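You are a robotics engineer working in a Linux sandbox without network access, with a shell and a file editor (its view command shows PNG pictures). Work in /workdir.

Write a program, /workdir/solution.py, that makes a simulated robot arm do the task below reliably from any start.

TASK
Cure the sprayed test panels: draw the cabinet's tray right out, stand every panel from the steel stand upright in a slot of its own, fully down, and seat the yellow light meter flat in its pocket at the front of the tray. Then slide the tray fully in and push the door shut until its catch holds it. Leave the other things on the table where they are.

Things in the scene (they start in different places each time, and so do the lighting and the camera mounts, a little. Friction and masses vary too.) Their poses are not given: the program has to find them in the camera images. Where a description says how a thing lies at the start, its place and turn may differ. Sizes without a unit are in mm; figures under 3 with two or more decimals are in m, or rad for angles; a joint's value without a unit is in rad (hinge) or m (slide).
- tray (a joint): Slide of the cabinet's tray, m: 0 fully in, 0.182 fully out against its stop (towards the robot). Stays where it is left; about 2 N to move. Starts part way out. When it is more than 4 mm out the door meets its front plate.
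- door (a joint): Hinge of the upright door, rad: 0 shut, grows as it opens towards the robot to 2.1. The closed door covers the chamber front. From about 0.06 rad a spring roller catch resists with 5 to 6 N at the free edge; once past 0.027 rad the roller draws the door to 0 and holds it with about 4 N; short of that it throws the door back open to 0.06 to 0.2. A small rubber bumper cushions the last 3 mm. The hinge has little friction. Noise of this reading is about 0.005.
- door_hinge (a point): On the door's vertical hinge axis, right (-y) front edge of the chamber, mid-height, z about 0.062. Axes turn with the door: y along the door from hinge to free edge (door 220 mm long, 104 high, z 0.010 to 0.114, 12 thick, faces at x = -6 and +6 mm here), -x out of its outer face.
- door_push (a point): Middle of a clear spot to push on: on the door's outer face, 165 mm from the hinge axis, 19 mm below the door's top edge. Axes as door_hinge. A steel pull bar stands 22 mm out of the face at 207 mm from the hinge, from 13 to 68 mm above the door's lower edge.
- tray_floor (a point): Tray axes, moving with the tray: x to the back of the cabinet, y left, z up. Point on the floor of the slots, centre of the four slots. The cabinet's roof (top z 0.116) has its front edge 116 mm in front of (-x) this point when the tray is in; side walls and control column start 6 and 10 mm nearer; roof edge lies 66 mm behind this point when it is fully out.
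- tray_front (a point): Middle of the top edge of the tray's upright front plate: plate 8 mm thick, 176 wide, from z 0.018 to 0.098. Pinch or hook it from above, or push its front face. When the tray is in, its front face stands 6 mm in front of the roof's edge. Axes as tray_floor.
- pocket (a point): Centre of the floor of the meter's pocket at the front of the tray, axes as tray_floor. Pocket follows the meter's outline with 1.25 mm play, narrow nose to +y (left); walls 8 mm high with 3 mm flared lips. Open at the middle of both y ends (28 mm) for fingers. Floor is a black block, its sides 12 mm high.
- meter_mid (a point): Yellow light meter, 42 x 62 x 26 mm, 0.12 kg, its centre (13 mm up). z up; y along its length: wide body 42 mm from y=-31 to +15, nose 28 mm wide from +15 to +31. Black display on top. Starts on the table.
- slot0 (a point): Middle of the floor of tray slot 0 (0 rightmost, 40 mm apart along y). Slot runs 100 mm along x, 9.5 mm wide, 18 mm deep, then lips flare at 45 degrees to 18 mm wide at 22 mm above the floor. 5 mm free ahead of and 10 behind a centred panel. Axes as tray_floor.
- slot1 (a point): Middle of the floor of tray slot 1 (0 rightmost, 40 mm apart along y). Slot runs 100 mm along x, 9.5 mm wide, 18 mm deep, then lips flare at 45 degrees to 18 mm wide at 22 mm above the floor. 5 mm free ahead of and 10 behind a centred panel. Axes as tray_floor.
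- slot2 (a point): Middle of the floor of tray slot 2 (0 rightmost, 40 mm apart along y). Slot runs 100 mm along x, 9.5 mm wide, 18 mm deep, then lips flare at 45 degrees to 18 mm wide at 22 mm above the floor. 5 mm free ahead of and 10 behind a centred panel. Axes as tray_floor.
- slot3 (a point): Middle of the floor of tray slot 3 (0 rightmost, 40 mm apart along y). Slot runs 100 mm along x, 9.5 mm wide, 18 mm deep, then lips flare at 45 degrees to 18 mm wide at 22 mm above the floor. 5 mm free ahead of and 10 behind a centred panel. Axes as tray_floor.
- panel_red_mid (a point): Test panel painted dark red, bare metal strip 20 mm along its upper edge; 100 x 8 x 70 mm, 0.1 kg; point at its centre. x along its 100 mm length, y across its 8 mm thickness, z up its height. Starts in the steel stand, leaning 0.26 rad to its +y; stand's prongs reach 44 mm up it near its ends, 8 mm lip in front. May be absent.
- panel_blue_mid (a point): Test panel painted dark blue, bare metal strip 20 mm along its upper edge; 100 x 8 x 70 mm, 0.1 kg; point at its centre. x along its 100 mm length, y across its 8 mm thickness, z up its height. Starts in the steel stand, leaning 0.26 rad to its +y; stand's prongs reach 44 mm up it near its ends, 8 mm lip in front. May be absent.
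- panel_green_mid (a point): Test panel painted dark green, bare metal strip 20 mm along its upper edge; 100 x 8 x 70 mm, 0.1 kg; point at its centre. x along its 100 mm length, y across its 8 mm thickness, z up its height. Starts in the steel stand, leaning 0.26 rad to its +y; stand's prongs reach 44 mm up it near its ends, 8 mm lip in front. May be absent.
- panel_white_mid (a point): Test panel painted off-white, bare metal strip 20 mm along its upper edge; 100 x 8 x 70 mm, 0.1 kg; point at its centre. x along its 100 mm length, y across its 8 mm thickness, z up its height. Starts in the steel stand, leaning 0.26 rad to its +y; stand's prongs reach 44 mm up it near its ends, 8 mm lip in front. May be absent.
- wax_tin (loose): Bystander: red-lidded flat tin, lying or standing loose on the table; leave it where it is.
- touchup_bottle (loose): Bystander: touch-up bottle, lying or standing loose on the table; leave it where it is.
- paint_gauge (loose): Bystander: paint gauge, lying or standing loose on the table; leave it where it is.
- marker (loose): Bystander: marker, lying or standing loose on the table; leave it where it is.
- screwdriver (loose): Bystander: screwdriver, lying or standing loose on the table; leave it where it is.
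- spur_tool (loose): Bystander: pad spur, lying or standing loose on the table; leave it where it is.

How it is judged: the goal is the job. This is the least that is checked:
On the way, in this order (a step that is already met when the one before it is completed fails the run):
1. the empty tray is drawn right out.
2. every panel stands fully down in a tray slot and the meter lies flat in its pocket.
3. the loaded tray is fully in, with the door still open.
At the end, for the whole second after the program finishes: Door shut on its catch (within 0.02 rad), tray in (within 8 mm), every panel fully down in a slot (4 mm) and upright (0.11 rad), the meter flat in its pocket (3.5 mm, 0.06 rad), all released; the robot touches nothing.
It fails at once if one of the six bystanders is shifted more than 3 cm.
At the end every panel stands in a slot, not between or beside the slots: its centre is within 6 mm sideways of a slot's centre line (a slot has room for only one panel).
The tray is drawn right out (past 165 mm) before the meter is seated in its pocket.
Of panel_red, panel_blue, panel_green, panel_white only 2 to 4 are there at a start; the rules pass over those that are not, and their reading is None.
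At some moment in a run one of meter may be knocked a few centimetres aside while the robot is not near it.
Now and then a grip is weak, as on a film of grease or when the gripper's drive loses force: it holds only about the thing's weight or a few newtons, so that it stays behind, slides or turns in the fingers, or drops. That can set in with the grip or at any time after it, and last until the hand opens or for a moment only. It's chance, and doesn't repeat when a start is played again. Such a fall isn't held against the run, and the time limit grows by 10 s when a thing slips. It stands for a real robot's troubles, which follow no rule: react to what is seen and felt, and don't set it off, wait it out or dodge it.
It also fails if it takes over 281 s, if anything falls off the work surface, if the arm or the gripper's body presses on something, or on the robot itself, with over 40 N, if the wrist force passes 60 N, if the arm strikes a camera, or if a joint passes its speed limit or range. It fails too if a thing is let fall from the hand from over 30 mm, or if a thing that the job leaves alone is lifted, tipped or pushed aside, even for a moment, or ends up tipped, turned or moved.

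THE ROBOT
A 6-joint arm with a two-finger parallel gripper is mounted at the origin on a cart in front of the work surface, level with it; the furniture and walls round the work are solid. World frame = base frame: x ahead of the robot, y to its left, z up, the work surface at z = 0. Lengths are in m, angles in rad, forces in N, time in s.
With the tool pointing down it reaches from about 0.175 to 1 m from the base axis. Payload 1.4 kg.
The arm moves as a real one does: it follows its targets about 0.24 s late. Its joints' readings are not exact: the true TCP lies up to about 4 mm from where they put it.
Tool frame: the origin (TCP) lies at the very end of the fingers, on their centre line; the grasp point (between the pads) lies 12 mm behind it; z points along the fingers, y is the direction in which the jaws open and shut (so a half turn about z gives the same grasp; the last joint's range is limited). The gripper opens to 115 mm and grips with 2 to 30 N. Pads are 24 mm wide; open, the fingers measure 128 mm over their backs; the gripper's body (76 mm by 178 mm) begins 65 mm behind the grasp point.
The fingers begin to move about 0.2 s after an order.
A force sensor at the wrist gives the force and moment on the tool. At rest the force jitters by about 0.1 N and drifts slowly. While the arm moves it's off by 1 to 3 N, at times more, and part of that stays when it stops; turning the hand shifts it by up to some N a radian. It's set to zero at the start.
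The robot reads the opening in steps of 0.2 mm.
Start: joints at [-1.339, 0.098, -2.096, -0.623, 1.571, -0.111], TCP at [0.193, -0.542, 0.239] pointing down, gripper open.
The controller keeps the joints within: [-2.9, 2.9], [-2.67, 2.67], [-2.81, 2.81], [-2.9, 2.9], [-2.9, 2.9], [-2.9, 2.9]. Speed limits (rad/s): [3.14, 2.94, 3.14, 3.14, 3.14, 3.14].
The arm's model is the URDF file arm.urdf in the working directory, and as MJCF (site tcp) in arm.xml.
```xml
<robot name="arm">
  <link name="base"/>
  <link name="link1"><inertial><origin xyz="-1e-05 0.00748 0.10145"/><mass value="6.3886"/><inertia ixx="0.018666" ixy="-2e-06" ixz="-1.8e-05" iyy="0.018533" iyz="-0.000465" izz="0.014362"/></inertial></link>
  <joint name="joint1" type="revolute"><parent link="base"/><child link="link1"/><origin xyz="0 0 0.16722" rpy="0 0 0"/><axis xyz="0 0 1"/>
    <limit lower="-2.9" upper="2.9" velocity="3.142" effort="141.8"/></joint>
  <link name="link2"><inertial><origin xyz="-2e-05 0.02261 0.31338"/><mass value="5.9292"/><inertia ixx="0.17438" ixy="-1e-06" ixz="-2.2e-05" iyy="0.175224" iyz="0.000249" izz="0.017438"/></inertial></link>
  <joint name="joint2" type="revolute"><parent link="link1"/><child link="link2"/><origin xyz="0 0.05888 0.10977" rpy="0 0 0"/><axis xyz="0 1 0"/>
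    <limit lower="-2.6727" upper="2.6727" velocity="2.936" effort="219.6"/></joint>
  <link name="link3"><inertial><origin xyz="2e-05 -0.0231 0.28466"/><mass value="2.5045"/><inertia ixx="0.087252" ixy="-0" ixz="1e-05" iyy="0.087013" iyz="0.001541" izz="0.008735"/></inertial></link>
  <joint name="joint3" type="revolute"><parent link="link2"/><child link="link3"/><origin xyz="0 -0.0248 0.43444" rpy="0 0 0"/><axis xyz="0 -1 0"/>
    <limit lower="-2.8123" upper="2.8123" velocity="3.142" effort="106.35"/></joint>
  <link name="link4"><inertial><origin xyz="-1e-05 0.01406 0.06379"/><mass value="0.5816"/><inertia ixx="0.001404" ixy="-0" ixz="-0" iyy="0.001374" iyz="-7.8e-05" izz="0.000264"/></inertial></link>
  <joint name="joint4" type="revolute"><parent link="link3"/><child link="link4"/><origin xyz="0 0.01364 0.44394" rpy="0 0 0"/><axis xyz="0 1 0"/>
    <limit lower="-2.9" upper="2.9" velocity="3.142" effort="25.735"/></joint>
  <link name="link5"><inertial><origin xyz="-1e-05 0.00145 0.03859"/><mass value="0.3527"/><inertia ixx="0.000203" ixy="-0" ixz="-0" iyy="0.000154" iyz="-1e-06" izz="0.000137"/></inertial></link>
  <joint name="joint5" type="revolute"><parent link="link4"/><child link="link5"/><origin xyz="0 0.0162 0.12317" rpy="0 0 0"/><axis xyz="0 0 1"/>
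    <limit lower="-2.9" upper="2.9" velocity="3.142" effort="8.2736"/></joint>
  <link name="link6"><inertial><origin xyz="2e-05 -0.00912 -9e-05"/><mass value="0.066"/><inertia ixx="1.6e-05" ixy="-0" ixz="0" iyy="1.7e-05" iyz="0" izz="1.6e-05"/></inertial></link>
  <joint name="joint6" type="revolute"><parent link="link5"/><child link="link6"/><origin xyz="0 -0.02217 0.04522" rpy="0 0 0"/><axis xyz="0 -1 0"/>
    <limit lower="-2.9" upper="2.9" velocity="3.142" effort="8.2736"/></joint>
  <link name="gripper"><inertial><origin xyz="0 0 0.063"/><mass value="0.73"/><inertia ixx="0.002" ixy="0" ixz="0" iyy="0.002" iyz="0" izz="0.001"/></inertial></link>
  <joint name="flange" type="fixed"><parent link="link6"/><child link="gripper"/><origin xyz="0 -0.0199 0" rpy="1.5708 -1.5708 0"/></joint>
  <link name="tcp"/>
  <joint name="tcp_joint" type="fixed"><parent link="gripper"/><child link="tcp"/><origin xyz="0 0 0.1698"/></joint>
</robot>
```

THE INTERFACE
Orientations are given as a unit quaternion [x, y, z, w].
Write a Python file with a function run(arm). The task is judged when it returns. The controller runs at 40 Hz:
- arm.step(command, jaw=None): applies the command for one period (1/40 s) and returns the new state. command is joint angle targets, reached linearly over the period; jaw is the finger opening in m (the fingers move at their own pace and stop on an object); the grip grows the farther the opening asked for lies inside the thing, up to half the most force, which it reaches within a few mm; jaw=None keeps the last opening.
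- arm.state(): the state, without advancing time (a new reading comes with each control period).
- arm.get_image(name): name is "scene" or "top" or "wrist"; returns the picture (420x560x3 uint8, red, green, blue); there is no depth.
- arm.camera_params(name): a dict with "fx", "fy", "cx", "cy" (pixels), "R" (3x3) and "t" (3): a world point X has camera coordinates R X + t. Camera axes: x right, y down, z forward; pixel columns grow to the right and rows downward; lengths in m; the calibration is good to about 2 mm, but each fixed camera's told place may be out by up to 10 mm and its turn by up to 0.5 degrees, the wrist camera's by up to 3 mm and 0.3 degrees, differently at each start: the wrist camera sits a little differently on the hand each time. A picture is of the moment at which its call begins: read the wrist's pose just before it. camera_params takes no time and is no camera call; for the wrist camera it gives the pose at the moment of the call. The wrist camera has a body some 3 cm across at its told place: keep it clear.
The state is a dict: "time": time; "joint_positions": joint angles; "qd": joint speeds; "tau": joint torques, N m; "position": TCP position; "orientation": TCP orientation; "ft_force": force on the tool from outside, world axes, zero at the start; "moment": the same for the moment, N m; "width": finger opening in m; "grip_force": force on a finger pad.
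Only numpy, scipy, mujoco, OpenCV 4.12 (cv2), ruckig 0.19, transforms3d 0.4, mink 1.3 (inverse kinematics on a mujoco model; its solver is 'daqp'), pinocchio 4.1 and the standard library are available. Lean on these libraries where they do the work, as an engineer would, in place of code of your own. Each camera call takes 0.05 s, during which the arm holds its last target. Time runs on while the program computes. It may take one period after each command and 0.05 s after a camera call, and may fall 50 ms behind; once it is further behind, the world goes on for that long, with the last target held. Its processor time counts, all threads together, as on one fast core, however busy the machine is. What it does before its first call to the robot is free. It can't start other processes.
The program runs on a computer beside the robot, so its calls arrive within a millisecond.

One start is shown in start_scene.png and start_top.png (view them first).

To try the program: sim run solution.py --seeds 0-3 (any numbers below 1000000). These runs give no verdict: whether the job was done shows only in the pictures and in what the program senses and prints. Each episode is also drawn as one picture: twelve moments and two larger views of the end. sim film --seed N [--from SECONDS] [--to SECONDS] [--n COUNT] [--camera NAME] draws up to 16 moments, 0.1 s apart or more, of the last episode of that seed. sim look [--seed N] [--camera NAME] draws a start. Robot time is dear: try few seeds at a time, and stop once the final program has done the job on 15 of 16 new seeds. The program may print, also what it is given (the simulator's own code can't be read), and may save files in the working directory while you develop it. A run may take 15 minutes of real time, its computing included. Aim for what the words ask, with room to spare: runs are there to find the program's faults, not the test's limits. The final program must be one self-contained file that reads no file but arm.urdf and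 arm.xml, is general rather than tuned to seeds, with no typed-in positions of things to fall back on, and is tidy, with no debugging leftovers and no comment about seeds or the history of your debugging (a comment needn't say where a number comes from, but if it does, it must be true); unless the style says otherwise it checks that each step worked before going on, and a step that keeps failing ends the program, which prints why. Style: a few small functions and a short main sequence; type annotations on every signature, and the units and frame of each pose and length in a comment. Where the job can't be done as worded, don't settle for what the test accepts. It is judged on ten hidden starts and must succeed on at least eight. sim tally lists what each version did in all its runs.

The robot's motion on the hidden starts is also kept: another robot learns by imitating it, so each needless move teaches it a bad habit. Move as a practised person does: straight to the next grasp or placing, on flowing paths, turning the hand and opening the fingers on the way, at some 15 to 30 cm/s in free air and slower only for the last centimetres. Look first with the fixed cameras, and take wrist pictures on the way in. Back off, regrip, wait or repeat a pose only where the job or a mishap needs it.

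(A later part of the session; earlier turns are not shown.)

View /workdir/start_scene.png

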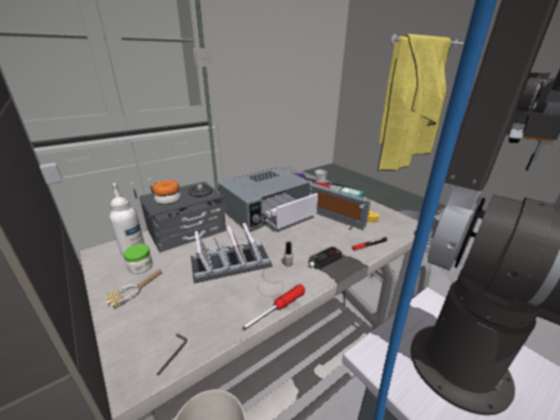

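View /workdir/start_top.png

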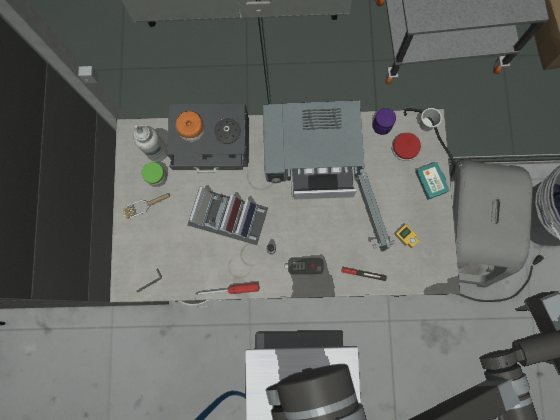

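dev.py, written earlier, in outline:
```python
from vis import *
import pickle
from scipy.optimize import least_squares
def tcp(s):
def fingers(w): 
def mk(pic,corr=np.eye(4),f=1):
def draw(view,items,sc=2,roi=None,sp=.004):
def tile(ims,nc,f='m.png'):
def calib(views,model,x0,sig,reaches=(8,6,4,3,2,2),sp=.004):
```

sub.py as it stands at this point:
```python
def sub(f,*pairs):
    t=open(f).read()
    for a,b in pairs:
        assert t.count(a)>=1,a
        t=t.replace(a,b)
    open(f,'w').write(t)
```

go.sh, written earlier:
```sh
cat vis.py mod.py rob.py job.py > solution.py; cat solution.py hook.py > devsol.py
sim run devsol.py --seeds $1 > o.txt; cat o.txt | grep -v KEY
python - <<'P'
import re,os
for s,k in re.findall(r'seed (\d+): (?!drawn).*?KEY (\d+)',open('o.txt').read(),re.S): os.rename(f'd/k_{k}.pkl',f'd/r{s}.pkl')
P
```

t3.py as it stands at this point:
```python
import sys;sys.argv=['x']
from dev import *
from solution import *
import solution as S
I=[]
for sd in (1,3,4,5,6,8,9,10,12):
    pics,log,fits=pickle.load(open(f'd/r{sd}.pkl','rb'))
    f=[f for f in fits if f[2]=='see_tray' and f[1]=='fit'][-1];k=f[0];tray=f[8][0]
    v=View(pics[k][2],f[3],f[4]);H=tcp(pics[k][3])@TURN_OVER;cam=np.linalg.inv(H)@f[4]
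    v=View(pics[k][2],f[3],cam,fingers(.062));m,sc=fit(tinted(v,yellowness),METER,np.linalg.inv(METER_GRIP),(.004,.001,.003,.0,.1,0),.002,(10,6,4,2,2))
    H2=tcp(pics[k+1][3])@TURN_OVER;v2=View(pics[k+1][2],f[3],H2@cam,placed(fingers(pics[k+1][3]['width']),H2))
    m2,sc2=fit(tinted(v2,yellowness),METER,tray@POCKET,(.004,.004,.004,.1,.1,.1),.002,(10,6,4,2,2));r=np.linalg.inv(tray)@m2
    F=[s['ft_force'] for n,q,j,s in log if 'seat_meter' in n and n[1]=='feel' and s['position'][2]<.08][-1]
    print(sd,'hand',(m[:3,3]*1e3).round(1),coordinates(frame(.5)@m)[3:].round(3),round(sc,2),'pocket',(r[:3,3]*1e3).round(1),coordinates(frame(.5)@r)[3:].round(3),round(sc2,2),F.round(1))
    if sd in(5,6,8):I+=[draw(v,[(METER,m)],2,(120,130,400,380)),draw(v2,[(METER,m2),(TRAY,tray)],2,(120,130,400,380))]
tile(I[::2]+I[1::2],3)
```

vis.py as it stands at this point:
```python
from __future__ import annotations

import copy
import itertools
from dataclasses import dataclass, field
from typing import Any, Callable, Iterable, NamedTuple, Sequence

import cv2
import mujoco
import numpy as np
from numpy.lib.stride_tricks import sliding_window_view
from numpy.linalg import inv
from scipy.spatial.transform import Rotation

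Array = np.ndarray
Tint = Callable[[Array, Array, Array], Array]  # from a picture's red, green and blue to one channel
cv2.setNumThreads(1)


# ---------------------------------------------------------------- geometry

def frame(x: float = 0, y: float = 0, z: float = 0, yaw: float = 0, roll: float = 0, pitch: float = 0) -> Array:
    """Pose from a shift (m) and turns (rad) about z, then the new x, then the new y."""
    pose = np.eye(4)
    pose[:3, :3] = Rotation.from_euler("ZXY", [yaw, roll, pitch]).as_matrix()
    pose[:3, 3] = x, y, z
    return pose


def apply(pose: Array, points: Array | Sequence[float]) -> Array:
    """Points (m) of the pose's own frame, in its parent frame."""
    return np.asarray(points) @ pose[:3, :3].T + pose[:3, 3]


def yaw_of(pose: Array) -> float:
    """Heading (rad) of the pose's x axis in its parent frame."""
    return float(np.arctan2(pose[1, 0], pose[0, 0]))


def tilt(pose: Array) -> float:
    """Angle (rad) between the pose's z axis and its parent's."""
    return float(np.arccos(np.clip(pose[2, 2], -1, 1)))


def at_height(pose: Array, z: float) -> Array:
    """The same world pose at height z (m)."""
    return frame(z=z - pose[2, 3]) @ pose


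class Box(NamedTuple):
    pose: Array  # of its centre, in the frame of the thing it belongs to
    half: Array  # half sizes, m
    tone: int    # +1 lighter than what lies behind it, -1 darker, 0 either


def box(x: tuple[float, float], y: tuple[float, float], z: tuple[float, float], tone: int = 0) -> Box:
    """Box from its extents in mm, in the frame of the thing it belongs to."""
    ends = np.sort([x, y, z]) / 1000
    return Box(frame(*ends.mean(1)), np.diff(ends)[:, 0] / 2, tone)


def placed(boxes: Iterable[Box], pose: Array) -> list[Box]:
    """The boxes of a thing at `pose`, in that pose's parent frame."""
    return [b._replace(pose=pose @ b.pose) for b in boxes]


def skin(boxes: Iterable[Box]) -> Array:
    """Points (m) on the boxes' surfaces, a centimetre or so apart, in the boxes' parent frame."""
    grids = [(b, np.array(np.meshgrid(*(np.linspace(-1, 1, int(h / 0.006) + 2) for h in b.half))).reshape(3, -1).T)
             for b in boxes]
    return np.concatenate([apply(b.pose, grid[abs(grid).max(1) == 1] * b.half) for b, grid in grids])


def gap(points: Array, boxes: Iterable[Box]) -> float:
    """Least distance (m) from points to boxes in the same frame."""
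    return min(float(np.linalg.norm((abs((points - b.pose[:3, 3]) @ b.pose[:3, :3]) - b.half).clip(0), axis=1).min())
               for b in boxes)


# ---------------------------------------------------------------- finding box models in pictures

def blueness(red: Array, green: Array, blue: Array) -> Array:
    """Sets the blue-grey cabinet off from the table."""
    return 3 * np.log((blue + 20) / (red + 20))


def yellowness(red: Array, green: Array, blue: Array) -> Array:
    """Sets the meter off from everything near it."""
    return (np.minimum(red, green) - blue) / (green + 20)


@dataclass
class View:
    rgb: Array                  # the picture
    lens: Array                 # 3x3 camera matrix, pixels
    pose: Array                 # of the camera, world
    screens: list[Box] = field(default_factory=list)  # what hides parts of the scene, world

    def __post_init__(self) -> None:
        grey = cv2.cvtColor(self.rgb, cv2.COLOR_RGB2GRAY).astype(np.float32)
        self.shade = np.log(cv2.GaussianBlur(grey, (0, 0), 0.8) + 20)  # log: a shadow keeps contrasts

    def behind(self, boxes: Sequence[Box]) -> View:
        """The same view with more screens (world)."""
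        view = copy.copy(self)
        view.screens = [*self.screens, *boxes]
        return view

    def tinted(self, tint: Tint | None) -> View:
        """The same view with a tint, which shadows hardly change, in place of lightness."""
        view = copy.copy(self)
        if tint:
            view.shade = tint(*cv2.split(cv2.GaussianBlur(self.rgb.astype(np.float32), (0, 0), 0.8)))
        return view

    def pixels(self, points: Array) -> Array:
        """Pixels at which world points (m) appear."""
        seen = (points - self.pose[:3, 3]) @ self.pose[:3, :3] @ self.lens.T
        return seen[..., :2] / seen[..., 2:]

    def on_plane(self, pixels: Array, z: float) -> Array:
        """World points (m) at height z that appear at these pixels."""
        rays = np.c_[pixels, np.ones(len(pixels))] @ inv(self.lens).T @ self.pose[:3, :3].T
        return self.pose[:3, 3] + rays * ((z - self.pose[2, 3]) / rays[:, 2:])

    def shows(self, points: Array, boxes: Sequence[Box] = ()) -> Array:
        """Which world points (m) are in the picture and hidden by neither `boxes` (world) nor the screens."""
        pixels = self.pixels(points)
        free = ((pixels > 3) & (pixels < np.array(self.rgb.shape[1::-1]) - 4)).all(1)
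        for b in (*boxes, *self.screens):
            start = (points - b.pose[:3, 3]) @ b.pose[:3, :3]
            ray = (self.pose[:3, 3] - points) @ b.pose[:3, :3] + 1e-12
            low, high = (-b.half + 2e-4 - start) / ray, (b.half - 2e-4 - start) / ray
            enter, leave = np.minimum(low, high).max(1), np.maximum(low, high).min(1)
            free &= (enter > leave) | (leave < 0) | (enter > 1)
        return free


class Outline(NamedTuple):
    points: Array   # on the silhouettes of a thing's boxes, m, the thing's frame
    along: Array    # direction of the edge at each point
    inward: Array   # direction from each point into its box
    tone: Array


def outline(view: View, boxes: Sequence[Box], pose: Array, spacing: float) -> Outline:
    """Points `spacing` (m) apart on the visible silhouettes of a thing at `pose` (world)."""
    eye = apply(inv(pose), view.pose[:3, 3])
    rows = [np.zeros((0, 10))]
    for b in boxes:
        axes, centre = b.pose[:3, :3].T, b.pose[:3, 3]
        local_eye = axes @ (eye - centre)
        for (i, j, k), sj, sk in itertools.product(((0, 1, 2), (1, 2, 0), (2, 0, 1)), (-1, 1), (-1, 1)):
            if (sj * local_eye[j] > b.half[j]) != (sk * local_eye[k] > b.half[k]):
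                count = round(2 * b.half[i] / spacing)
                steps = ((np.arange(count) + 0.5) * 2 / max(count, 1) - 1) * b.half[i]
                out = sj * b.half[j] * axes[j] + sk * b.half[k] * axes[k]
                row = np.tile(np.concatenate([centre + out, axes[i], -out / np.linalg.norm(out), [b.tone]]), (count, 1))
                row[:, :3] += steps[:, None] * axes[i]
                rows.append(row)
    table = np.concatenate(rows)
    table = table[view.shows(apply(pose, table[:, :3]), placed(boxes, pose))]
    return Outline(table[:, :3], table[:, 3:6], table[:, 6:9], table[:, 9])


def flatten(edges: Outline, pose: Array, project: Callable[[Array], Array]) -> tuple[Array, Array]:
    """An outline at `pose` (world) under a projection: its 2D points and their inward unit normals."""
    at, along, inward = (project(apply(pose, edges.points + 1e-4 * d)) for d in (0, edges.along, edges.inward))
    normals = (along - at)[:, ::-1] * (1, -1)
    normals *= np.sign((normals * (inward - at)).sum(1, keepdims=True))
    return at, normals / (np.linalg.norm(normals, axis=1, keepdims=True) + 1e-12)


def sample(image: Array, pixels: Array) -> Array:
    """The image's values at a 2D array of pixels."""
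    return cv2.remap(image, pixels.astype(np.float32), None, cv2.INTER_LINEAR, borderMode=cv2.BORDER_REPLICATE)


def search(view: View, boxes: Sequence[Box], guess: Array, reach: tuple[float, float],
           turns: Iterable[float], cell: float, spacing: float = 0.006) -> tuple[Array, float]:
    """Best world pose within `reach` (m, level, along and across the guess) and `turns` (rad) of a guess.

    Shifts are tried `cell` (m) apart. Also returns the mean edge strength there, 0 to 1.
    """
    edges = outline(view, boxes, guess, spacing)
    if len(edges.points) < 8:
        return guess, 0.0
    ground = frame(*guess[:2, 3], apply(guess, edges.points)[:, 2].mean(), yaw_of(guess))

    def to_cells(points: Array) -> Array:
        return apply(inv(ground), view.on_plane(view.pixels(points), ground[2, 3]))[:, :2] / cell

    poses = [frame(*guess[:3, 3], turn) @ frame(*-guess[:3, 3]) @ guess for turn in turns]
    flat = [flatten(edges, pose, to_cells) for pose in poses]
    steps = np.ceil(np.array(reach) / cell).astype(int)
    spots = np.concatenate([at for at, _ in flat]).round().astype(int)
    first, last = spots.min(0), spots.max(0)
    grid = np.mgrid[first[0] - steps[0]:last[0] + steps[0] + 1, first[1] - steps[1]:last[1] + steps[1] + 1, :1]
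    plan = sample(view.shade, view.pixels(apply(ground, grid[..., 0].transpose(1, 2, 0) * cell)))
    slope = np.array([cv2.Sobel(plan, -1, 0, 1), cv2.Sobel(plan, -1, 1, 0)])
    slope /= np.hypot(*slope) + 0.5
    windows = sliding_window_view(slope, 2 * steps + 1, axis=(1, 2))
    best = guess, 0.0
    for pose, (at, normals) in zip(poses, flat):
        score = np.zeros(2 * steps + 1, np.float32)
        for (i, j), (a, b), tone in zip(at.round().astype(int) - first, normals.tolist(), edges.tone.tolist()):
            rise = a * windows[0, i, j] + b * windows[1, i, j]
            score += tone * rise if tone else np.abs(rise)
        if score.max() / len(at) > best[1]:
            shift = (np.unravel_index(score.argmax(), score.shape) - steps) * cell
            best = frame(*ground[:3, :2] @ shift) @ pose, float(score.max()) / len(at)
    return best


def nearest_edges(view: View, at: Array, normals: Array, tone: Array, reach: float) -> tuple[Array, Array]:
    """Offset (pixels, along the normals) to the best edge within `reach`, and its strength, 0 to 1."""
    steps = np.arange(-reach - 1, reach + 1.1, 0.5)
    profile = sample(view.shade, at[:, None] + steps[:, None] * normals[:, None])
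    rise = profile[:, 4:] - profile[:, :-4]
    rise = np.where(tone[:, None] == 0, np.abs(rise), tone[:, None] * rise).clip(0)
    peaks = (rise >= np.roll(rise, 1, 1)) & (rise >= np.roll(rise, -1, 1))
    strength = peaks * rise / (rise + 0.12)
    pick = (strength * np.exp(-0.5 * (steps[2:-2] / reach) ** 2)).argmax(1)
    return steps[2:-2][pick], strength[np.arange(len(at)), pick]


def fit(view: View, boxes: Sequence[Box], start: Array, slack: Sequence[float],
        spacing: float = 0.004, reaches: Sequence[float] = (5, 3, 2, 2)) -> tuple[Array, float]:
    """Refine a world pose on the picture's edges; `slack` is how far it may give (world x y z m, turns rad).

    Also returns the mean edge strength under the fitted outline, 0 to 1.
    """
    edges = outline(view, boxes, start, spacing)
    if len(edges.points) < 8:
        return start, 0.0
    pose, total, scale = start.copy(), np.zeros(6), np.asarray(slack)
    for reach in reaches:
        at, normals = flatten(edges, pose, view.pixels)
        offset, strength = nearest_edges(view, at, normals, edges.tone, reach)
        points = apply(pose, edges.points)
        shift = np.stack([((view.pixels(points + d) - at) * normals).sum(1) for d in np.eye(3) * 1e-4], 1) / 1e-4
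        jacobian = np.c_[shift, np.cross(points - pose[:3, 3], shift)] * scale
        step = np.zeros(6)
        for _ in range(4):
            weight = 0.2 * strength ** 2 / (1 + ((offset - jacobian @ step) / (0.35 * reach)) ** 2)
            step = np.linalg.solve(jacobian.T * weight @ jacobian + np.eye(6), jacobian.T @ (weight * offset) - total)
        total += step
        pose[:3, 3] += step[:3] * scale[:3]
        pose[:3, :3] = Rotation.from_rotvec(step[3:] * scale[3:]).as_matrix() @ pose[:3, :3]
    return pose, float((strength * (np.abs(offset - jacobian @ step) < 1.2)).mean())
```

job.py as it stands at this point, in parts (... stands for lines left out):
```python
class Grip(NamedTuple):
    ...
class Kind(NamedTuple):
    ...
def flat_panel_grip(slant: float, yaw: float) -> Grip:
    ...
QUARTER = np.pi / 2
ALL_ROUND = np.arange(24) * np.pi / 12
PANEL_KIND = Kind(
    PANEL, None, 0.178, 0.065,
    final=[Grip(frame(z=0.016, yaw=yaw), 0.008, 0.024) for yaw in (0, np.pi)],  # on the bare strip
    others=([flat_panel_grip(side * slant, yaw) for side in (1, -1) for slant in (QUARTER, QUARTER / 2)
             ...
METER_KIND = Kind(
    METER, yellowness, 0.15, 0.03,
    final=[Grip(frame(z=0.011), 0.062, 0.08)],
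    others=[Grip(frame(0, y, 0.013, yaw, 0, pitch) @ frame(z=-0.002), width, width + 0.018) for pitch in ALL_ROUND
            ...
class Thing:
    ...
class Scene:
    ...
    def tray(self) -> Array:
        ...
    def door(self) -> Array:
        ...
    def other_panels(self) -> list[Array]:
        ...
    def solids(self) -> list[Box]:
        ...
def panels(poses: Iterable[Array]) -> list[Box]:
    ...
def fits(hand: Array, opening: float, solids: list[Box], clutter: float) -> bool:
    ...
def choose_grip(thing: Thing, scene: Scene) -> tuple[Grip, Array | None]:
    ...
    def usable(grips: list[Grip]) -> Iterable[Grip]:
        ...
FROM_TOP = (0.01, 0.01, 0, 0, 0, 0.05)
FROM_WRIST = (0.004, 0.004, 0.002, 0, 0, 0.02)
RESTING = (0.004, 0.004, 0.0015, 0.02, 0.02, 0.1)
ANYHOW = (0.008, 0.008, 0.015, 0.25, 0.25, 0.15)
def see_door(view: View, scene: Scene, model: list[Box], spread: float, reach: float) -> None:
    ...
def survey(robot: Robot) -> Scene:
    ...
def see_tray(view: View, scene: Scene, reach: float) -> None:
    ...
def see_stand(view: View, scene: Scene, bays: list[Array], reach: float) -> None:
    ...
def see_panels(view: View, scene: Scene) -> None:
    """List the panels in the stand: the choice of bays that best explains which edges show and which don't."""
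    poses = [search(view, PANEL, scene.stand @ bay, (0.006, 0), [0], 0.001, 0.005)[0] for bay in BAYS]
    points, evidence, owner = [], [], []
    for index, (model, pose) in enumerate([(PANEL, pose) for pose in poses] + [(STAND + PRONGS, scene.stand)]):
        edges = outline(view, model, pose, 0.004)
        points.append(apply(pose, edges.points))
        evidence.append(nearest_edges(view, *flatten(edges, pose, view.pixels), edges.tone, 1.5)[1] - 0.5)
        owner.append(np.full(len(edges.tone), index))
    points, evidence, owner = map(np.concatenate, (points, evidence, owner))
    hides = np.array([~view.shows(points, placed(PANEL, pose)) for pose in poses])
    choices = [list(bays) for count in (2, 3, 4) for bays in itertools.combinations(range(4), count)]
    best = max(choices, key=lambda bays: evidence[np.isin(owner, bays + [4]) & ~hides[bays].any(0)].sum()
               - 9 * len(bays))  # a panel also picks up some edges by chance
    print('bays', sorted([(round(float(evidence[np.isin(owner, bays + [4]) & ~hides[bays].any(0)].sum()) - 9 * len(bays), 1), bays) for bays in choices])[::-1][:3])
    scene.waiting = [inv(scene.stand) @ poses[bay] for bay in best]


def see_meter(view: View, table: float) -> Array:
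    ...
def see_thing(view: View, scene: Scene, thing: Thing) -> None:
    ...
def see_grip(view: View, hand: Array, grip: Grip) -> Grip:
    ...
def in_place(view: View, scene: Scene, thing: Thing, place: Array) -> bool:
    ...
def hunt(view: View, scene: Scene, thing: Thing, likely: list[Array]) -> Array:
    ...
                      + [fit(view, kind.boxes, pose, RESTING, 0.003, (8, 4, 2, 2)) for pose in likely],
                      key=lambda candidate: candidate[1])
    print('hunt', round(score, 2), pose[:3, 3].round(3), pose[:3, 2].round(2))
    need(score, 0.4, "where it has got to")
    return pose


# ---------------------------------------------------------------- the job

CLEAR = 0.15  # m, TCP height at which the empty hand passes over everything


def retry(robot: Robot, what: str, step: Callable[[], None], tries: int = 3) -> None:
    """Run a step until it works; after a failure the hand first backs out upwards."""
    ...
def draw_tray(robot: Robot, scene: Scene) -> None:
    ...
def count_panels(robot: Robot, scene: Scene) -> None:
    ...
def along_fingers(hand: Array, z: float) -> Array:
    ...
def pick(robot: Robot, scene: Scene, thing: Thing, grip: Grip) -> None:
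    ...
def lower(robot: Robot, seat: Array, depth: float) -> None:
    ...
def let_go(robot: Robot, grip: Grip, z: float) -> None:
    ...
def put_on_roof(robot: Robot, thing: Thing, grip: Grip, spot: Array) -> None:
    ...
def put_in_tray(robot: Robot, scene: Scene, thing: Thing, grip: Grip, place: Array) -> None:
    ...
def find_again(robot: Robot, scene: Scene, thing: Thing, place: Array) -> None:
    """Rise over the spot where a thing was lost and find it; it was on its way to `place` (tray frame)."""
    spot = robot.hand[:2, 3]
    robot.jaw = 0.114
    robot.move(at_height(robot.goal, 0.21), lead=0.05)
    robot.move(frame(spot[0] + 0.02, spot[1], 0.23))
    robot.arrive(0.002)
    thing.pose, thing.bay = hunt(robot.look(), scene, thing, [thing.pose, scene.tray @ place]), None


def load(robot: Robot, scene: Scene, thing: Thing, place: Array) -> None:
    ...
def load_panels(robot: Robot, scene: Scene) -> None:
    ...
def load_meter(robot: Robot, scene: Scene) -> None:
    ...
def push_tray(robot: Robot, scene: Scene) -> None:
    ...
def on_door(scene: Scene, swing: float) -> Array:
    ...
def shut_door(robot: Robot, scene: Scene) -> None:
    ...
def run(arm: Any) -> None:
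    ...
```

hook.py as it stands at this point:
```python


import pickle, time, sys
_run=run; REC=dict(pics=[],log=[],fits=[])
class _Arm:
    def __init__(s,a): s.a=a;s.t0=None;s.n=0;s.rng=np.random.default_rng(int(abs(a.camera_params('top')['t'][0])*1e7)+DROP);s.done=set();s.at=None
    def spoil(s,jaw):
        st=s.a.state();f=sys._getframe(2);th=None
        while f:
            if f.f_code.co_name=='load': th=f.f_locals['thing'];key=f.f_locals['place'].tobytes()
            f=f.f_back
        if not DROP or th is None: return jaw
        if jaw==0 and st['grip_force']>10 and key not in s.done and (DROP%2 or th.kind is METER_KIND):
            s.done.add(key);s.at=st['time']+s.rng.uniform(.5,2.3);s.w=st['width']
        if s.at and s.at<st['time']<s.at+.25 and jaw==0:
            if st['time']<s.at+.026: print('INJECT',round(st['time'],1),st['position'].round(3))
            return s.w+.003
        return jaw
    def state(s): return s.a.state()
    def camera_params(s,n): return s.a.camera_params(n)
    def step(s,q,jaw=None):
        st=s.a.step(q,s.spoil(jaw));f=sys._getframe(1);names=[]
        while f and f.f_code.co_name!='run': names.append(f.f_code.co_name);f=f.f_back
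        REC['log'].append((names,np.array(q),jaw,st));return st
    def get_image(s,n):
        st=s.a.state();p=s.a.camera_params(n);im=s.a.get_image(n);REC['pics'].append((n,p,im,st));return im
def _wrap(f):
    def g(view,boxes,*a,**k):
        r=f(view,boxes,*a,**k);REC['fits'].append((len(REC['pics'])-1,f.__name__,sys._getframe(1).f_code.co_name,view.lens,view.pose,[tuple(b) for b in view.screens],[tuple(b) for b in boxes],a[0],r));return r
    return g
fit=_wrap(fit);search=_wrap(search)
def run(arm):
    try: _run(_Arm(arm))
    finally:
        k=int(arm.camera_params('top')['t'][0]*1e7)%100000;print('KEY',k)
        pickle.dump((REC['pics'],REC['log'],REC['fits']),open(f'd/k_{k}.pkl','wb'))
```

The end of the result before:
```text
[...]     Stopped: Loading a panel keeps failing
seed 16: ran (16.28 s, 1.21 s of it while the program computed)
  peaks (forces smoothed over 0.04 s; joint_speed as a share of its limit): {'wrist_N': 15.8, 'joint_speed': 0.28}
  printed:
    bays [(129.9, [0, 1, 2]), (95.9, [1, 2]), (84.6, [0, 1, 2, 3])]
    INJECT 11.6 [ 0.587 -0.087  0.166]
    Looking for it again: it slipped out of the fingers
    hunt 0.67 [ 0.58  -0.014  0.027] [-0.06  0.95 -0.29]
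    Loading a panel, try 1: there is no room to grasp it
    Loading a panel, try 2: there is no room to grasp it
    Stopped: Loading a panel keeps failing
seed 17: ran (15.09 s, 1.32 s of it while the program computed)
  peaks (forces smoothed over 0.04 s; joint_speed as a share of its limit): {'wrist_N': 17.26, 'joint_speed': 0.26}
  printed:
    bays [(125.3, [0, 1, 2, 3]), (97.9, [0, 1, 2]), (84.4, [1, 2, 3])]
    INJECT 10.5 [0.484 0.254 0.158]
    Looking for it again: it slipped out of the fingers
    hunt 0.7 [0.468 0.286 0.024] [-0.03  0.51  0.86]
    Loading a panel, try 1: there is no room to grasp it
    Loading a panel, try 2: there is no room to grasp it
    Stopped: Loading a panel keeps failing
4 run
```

```bash
cd /workdir; cat > sh.py <<'E'
from dev import *
import sys
I=[]
for sd in sys.argv[1:]:
  pics,log,fits=pickle.load(open(f'd/r{sd}.pkl','rb'))
  for k in sorted({f[0] for f in fits if f[2]=='hunt'}):
    f=max([f for f in fits if f[0]==k and f[1]=='fit'],key=lambda f:f[8][1]);v=View(pics[k][2],f[3],f[4],[Box(*b) for b in f[5]])
    im=draw(v,[([Box(*b) for b in f[6]],f[8][0])],1.15);cv2.putText(im,f"{sd}/{k} t={pics[k][3]['time']:.1f} {f[8][1]:.2f}",(5,20),0,.6,(0,255,255),2);I.append(im)
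tile(I,min(3,len(I)))
E
python sh.py 14 15 16 17; for s in 14 15 16 17; do cp d/r$s.pkl d/drop$s.pkl; done
```

View /workdir/m.png

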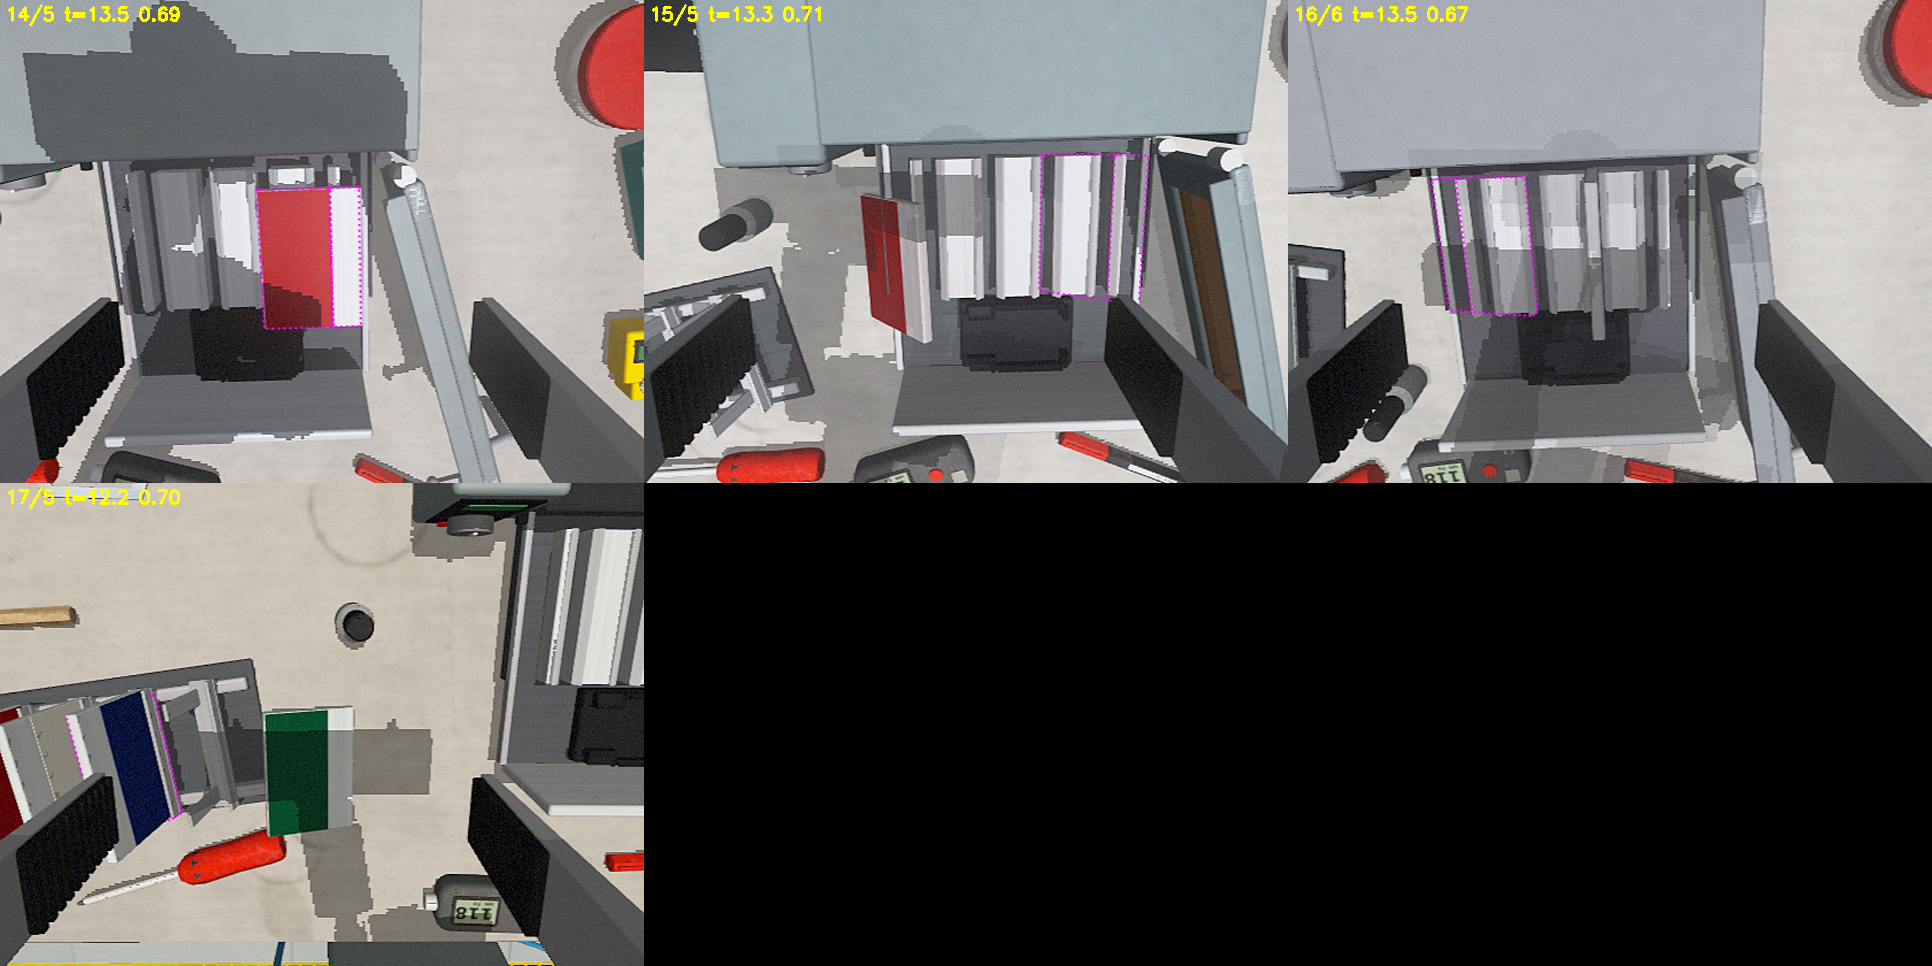

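```bash
cd /workdir; python - <<'E'
from sub import sub
import re
t=open('vis.py').read()
a=t.index("def fit(")
t=t[:a]+'''def fit(views: Sequence[View], boxes: Sequence[Box], start: Array, slack: Sequence[float],
        spacing: float = 0.004, reaches: Sequence[float] = (5, 3, 2, 2)) -> tuple[Array, float]:
    """Refine a world pose on the pictures' edges, in rounds that look `reaches` (pixels) far.

    `slack` is how far the pose may give: along world x, y, z (m), then about them (rad).
    Also returns the mean edge strength under the fitted outline, 0 to 1.
    """
    seen = [(view, edges) for view in views if len((edges := outline(view, boxes, start, spacing)).tone) >= 12]
    if len(seen) < len(views):
        return start, 0.0
    pose, total, scale = start.copy(), np.zeros(6), np.asarray(slack)
    for reach in reaches:
        offset, strength, jacobian = map(np.concatenate, zip(*(misfit(*pair, pose, reach) for pair in seen)))
        jacobian, step = jacobian * scale, np.zeros(6)
        for _ in range(4):
            weight = 0.2 * strength ** 2 / (1 + ((offset - jacobian @ step) / (0.35 * reach)) ** 2)
            step = np.linalg.solve(jacobian.T * weight @ jacobian + np.eye(6), jacobian.T @ (weight * offset) - total)
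        total += step
        pose[:3, 3] += step[:3] * scale[:3]
        pose[:3, :3] = Rotation.from_rotvec(step[3:] * scale[3:]).as_matrix() @ pose[:3, :3]
    return pose, float((strength * (abs(offset - jacobian @ step) < 1.2)).mean())
'''
a=t.index("def nearest_edges");b=t.index("def fit(")
t=t[:a]+'''def misfit(view: View, edges: Outline, pose: Array, reach: float) -> tuple[Array, Array, Array]:
    """For each point of an outline at `pose` (world), the best edge within `reach` (pixels) across it.

    Returns its offset (pixels), its strength (0 to 1), and how the point moves towards it with the pose.
    """
    at, normals = flatten(edges, pose, view.pixels)
    steps = np.arange(-reach - 1, reach + 1.1, 0.5)
    profile = sample(view.shade, at[:, None] + steps[:, None] * normals[:, None])
    rise, tone = profile[:, 4:] - profile[:, :-4], edges.tone[:, None]
    rise = np.where(tone == 0, abs(rise), tone * rise).clip(0)
    strength = ((rise >= np.roll(rise, 1, 1)) & (rise >= np.roll(rise, -1, 1))) * rise / (rise + 0.12)
    pick = (strength * np.exp(-0.5 * (steps[2:-2] / reach) ** 2)).argmax(1)
    points = apply(pose, edges.points)
    shift = np.stack([((view.pixels(points + d) - at) * normals).sum(1) for d in np.eye(3) * 1e-4], 1) / 1e-4
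    return steps[2:-2][pick], strength[np.arange(len(at)), pick], np.c_[shift, np.cross(points - pose[:3, 3], shift)]


'''+t[b:]
open('vis.py','w').write(t)
for f in('rob.py','job.py'):
    t=open(f).read();t=re.sub(r"\bfit\((view|under|local),",r"fit([\1],",t);open(f,'w').write(t)
sub('vis.py',("  # log: a shadow keeps contrasts\n","  # log: a shadow keeps contrasts\n        self.open = np.ones_like(self.shade)  # 0 where edges are already accounted for\n"),
("        for b in (*boxes, *self.screens):","        free[free] = self.open[tuple(pixels[free].round().astype(int).T[::-1])] > 0\n        for b in (*boxes, *self.screens):"),
("    plan = sample(view.shade, view.pixels(apply(ground, grid[..., 0].transpose(1, 2, 0) * cell)))\n","    pixels = view.pixels(apply(ground, grid[..., 0].transpose(1, 2, 0) * cell))\n    plan = sample(view.shade, pixels)\n"),
("    slope /= np.hypot(*slope) + 0.5\n","    slope *= sample(view.open, pixels) / (np.hypot(*slope) + 0.5)\n"),
('''def flatten(''','''def without(view: View, boxes: Sequence[Box]) -> View:
    """The same view, blind along the outlines of these boxes (world) and of its screens."""
    blind = copy.copy(view)
    blind.open = view.open.copy()
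    for pixel in view.pixels(outline(view, [*boxes, *view.screens], np.eye(4), 0.001).points):
        cv2.circle(blind.open, pixel.round().astype(int).tolist(), 2, 0, -1)
    return blind


def flatten('''),
('''def yellowness''','''def vividness(red: Array, green: Array, blue: Array) -> Array:
    """Sets coloured paint off from steel and table."""
    return np.log((np.maximum.reduce([red, green, blue]) + 20) / (np.minimum.reduce([red, green, blue]) + 20))


def yellowness'''))
t=open('job.py').read()
a=t.index("def hunt(");b=t.index("# ---------------------------------------------------------------- the job")
t=t[:a]+'''def hunt(views: list[View], scene: Scene, thing: Thing, likely: list[Array]) -> Array:
    """World pose of a thing that has gone astray, anywhere in the wrist pictures; `likely` poses are tried too."""
    kind, others = thing.kind, panels(scene.other_panels())
    views = [view.tinted(yellowness) if kind is METER_KIND else without(view, scene.solids()).behind(others)
             for view in views]
    middle = views[0].on_plane(np.array([[280.0, 190.0]]), 0.03)[0]
    starts = []
    for view in views[:1] if kind is METER_KIND else (views[0], views[0].tinted(vividness)):
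        found = [search(view, kind.boxes, frame(*middle[:2], scene.cabinet[2, 3], heading) @ lie, (0.13, 0.18),
                        np.linspace(-0.33, 0.33, 6), 0.003, 0.008) for lie in kind.lies for heading in ALL_ROUND[::3]]
        starts += [pose for pose, _ in sorted(found, key=lambda candidate: -candidate[1])[:25]]
    poses = [fit(views[:1], kind.boxes, pose, ANYHOW, 0.005, (8, 5, 3))[0] for pose in starts]
    fitted = ([fit(views, kind.boxes, pose, ANYHOW, 0.004, (12, 8, 5, 3, 2, 2)) for pose in poses]
              + [fit(views, kind.boxes, pose, RESTING, 0.004, (8, 4, 2, 2)) for pose in likely])
    pose, score = max(fitted, key=lambda candidate: candidate[1])
    print('hunt', round(score, 2), pose[:3, 3].round(3), pose[:3, 2].round(2))
    need(score, 0.4, "where it has got to")
    return fit(views, kind.boxes, pose, ANYHOW, 0.002)[0]


'''+t[b:]
open('job.py','w').write(t)
sub('job.py',("nearest_edges(view, *flatten(edges, pose, view.pixels), edges.tone, 1.5)[1]","misfit(view, edges, pose, 1.5)[1]"),
('''    robot.move(frame(spot[0] + 0.02, spot[1], 0.23))
    robot.arrive(0.002)
    thing.pose, thing.bay = hunt(robot.look(), scene, thing, [thing.pose, scene.tray @ place]), None
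''','''    views = []
    for side in (-0.04, 0.04):  # m, world y: two viewpoints give the depth
        robot.move(frame(spot[0] + 0.02, spot[1] + side, 0.23))
        robot.arrive(0.002)
        views.append(robot.look())
    thing.pose, thing.bay = hunt(views, scene, thing, [thing.pose, scene.tray @ place]), None
'''))
sub('hook.py',("r=f(view,boxes,*a,**k);","r=f(view,boxes,*a,**k);view=view[-1] if isinstance(view,list) else view;"),
("def run(arm):","""_hunt=hunt
def hunt(views,scene,thing,likely):
    REC.setdefault('hunts',[]).append(([(v.rgb,v.lens,v.pose,[tuple(b) for b in v.screens]) for v in views],dict(scene.__dict__,waiting=list(scene.waiting),loaded=list(scene.loaded)),thing.kind is METER_KIND,likely))
    pickle.dump(REC['hunts'][-1],open('d/h_%d.pkl'%int(time.time()*10%1e7),'wb'))
    return _hunt(views,scene,thing,likely)
def run(arm):"""))
sub('sh.py',("f=max([f for f in fits if f[0]==k and f[1]=='fit'],key=lambda f:f[8][1])","f=[f for f in fits if f[0]==k and f[1]=='fit'][-1]"))
E
bash go.sh 14-19 1 | grep -v "drawn\|see_door\|see_grip\|bays"; python sh.py 14 15 16 17 18 19
```

View /workdir/m.png

```text
seed 14: ran (18.75 s, 2.58 s of it while the program computed)
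  peaks (forces smoothed over 0.04 s; joint_speed as a share of its limit): {'wrist_N': 16.06, 'joint_speed': 0.25}
  printed:
    INJECT 11.7 [ 0.556 -0.     0.177]
    Looking for it again: it slipped out of the fingers
    hunt 0.62 [ 0.605 -0.005  0.072] [ 0.08 -0.59  0.8 ]
    Loading a panel, try 1: there is no room to grasp it
    Loading a panel, try 2: there is no room to grasp it
    Stopped: Loading a panel keeps failing
seed 15: ran (18.52 s, 2.62 s of it while the program computed)
  peaks (forces smoothed over 0.04 s; joint_speed as a share of its limit): {'wrist_N': 16.52, 'joint_speed': 0.31}
  printed:
    INJECT 11.5 [0.51  0.105 0.178]
    Looking for it again: it slipped out of the fingers
    hunt 0.77 [0.517 0.019 0.024] [ 0.02 -0.71  0.71]
    Loading a panel, try 1: there is no room to grasp it
    Loading a panel, try 2: there is no room to grasp it
    Stopped: Loading a panel keeps failing
seed 16: ran (18.62 s, 2.44 s of it while the program computed)
  peaks (forces smoothed over 0.04 s; joint_speed as a share of its limit): {'wrist_N': 14.86, 'joint_speed': 0.28}
  printed:
    INJECT 11.5 [ 0.587 -0.087  0.166]
    Looking for it again: it slipped out of the fingers
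    hunt 0.57 [ 0.591 -0.026  0.047] [-0.06  0.99 -0.15]
    Loading a panel, try 1: there is no room to grasp it
    Loading a panel, try 2: there is no room to grasp it
    Stopped: Loading a panel keeps failing
seed 17: ran (20.62 s, 2.74 s of it while the program computed)
  peaks (forces smoothed over 0.04 s; joint_speed as a share of its limit): {'wrist_N': 29.0, 'joint_speed': 0.26}
  printed:
    INJECT 10.5 [0.484 0.254 0.158]
    Looking for it again: it slipped out of the fingers
    hunt 0.75 [ 0.584 -0.056  0.048] [-0.01 -0.98  0.19]
    see_thing 0.4 [ 0.0003 -0.0099 -0.001 ]
    Loading a panel, try 1: the hand met something on its way
    Loading a panel, try 2: there is no room to grasp it
    Stopped: Loading a panel keeps failing
seed 18: ran (27.24 s, 4.67 s of it while the program computed)
  peaks (forces smoothed over 0.04 s; joint_speed as a share of its limit): {'wrist_N': 15.72, 'joint_speed': 0.3}
  printed:
    INJECT 11.5 [ 0.591 -0.063  0.175]
    Looking for it again: it slipped out of the fingers
    hunt 0.63 [ 0.592 -0.079  0.056] [0. 0. 1.]
    INJECT 20.6 [0.532 0.205 0.165]
    Looking for it again: it slipped out of the fingers
    hunt 0.69 [ 0.595 -0.069  0.065] [ 0.04 -0.97  0.25]
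    Loading a panel, try 1: there is no room to grasp it
    Loading a panel, try 2: there is no room to grasp it
    Stopped: Loading a panel keeps failing
seed 19: ran (17.68 s, 2.51 s of it while the program computed)
  peaks (forces smoothed over 0.04 s; joint_speed as a share of its limit): {'wrist_N': 16.26, 'joint_speed': 0.22}
  printed:
    INJECT 10.9 [0.479 0.326 0.132]
    Looking for it again: it slipped out of the fingers
    hunt 0.67 [0.486 0.336 0.044] [-0.2   0.34  0.92]
    Loading a panel, try 1: there is no room to grasp it
    Loading a panel, try 2: there is no room to grasp it
    Stopped: Loading a panel keeps failing
6 run
```

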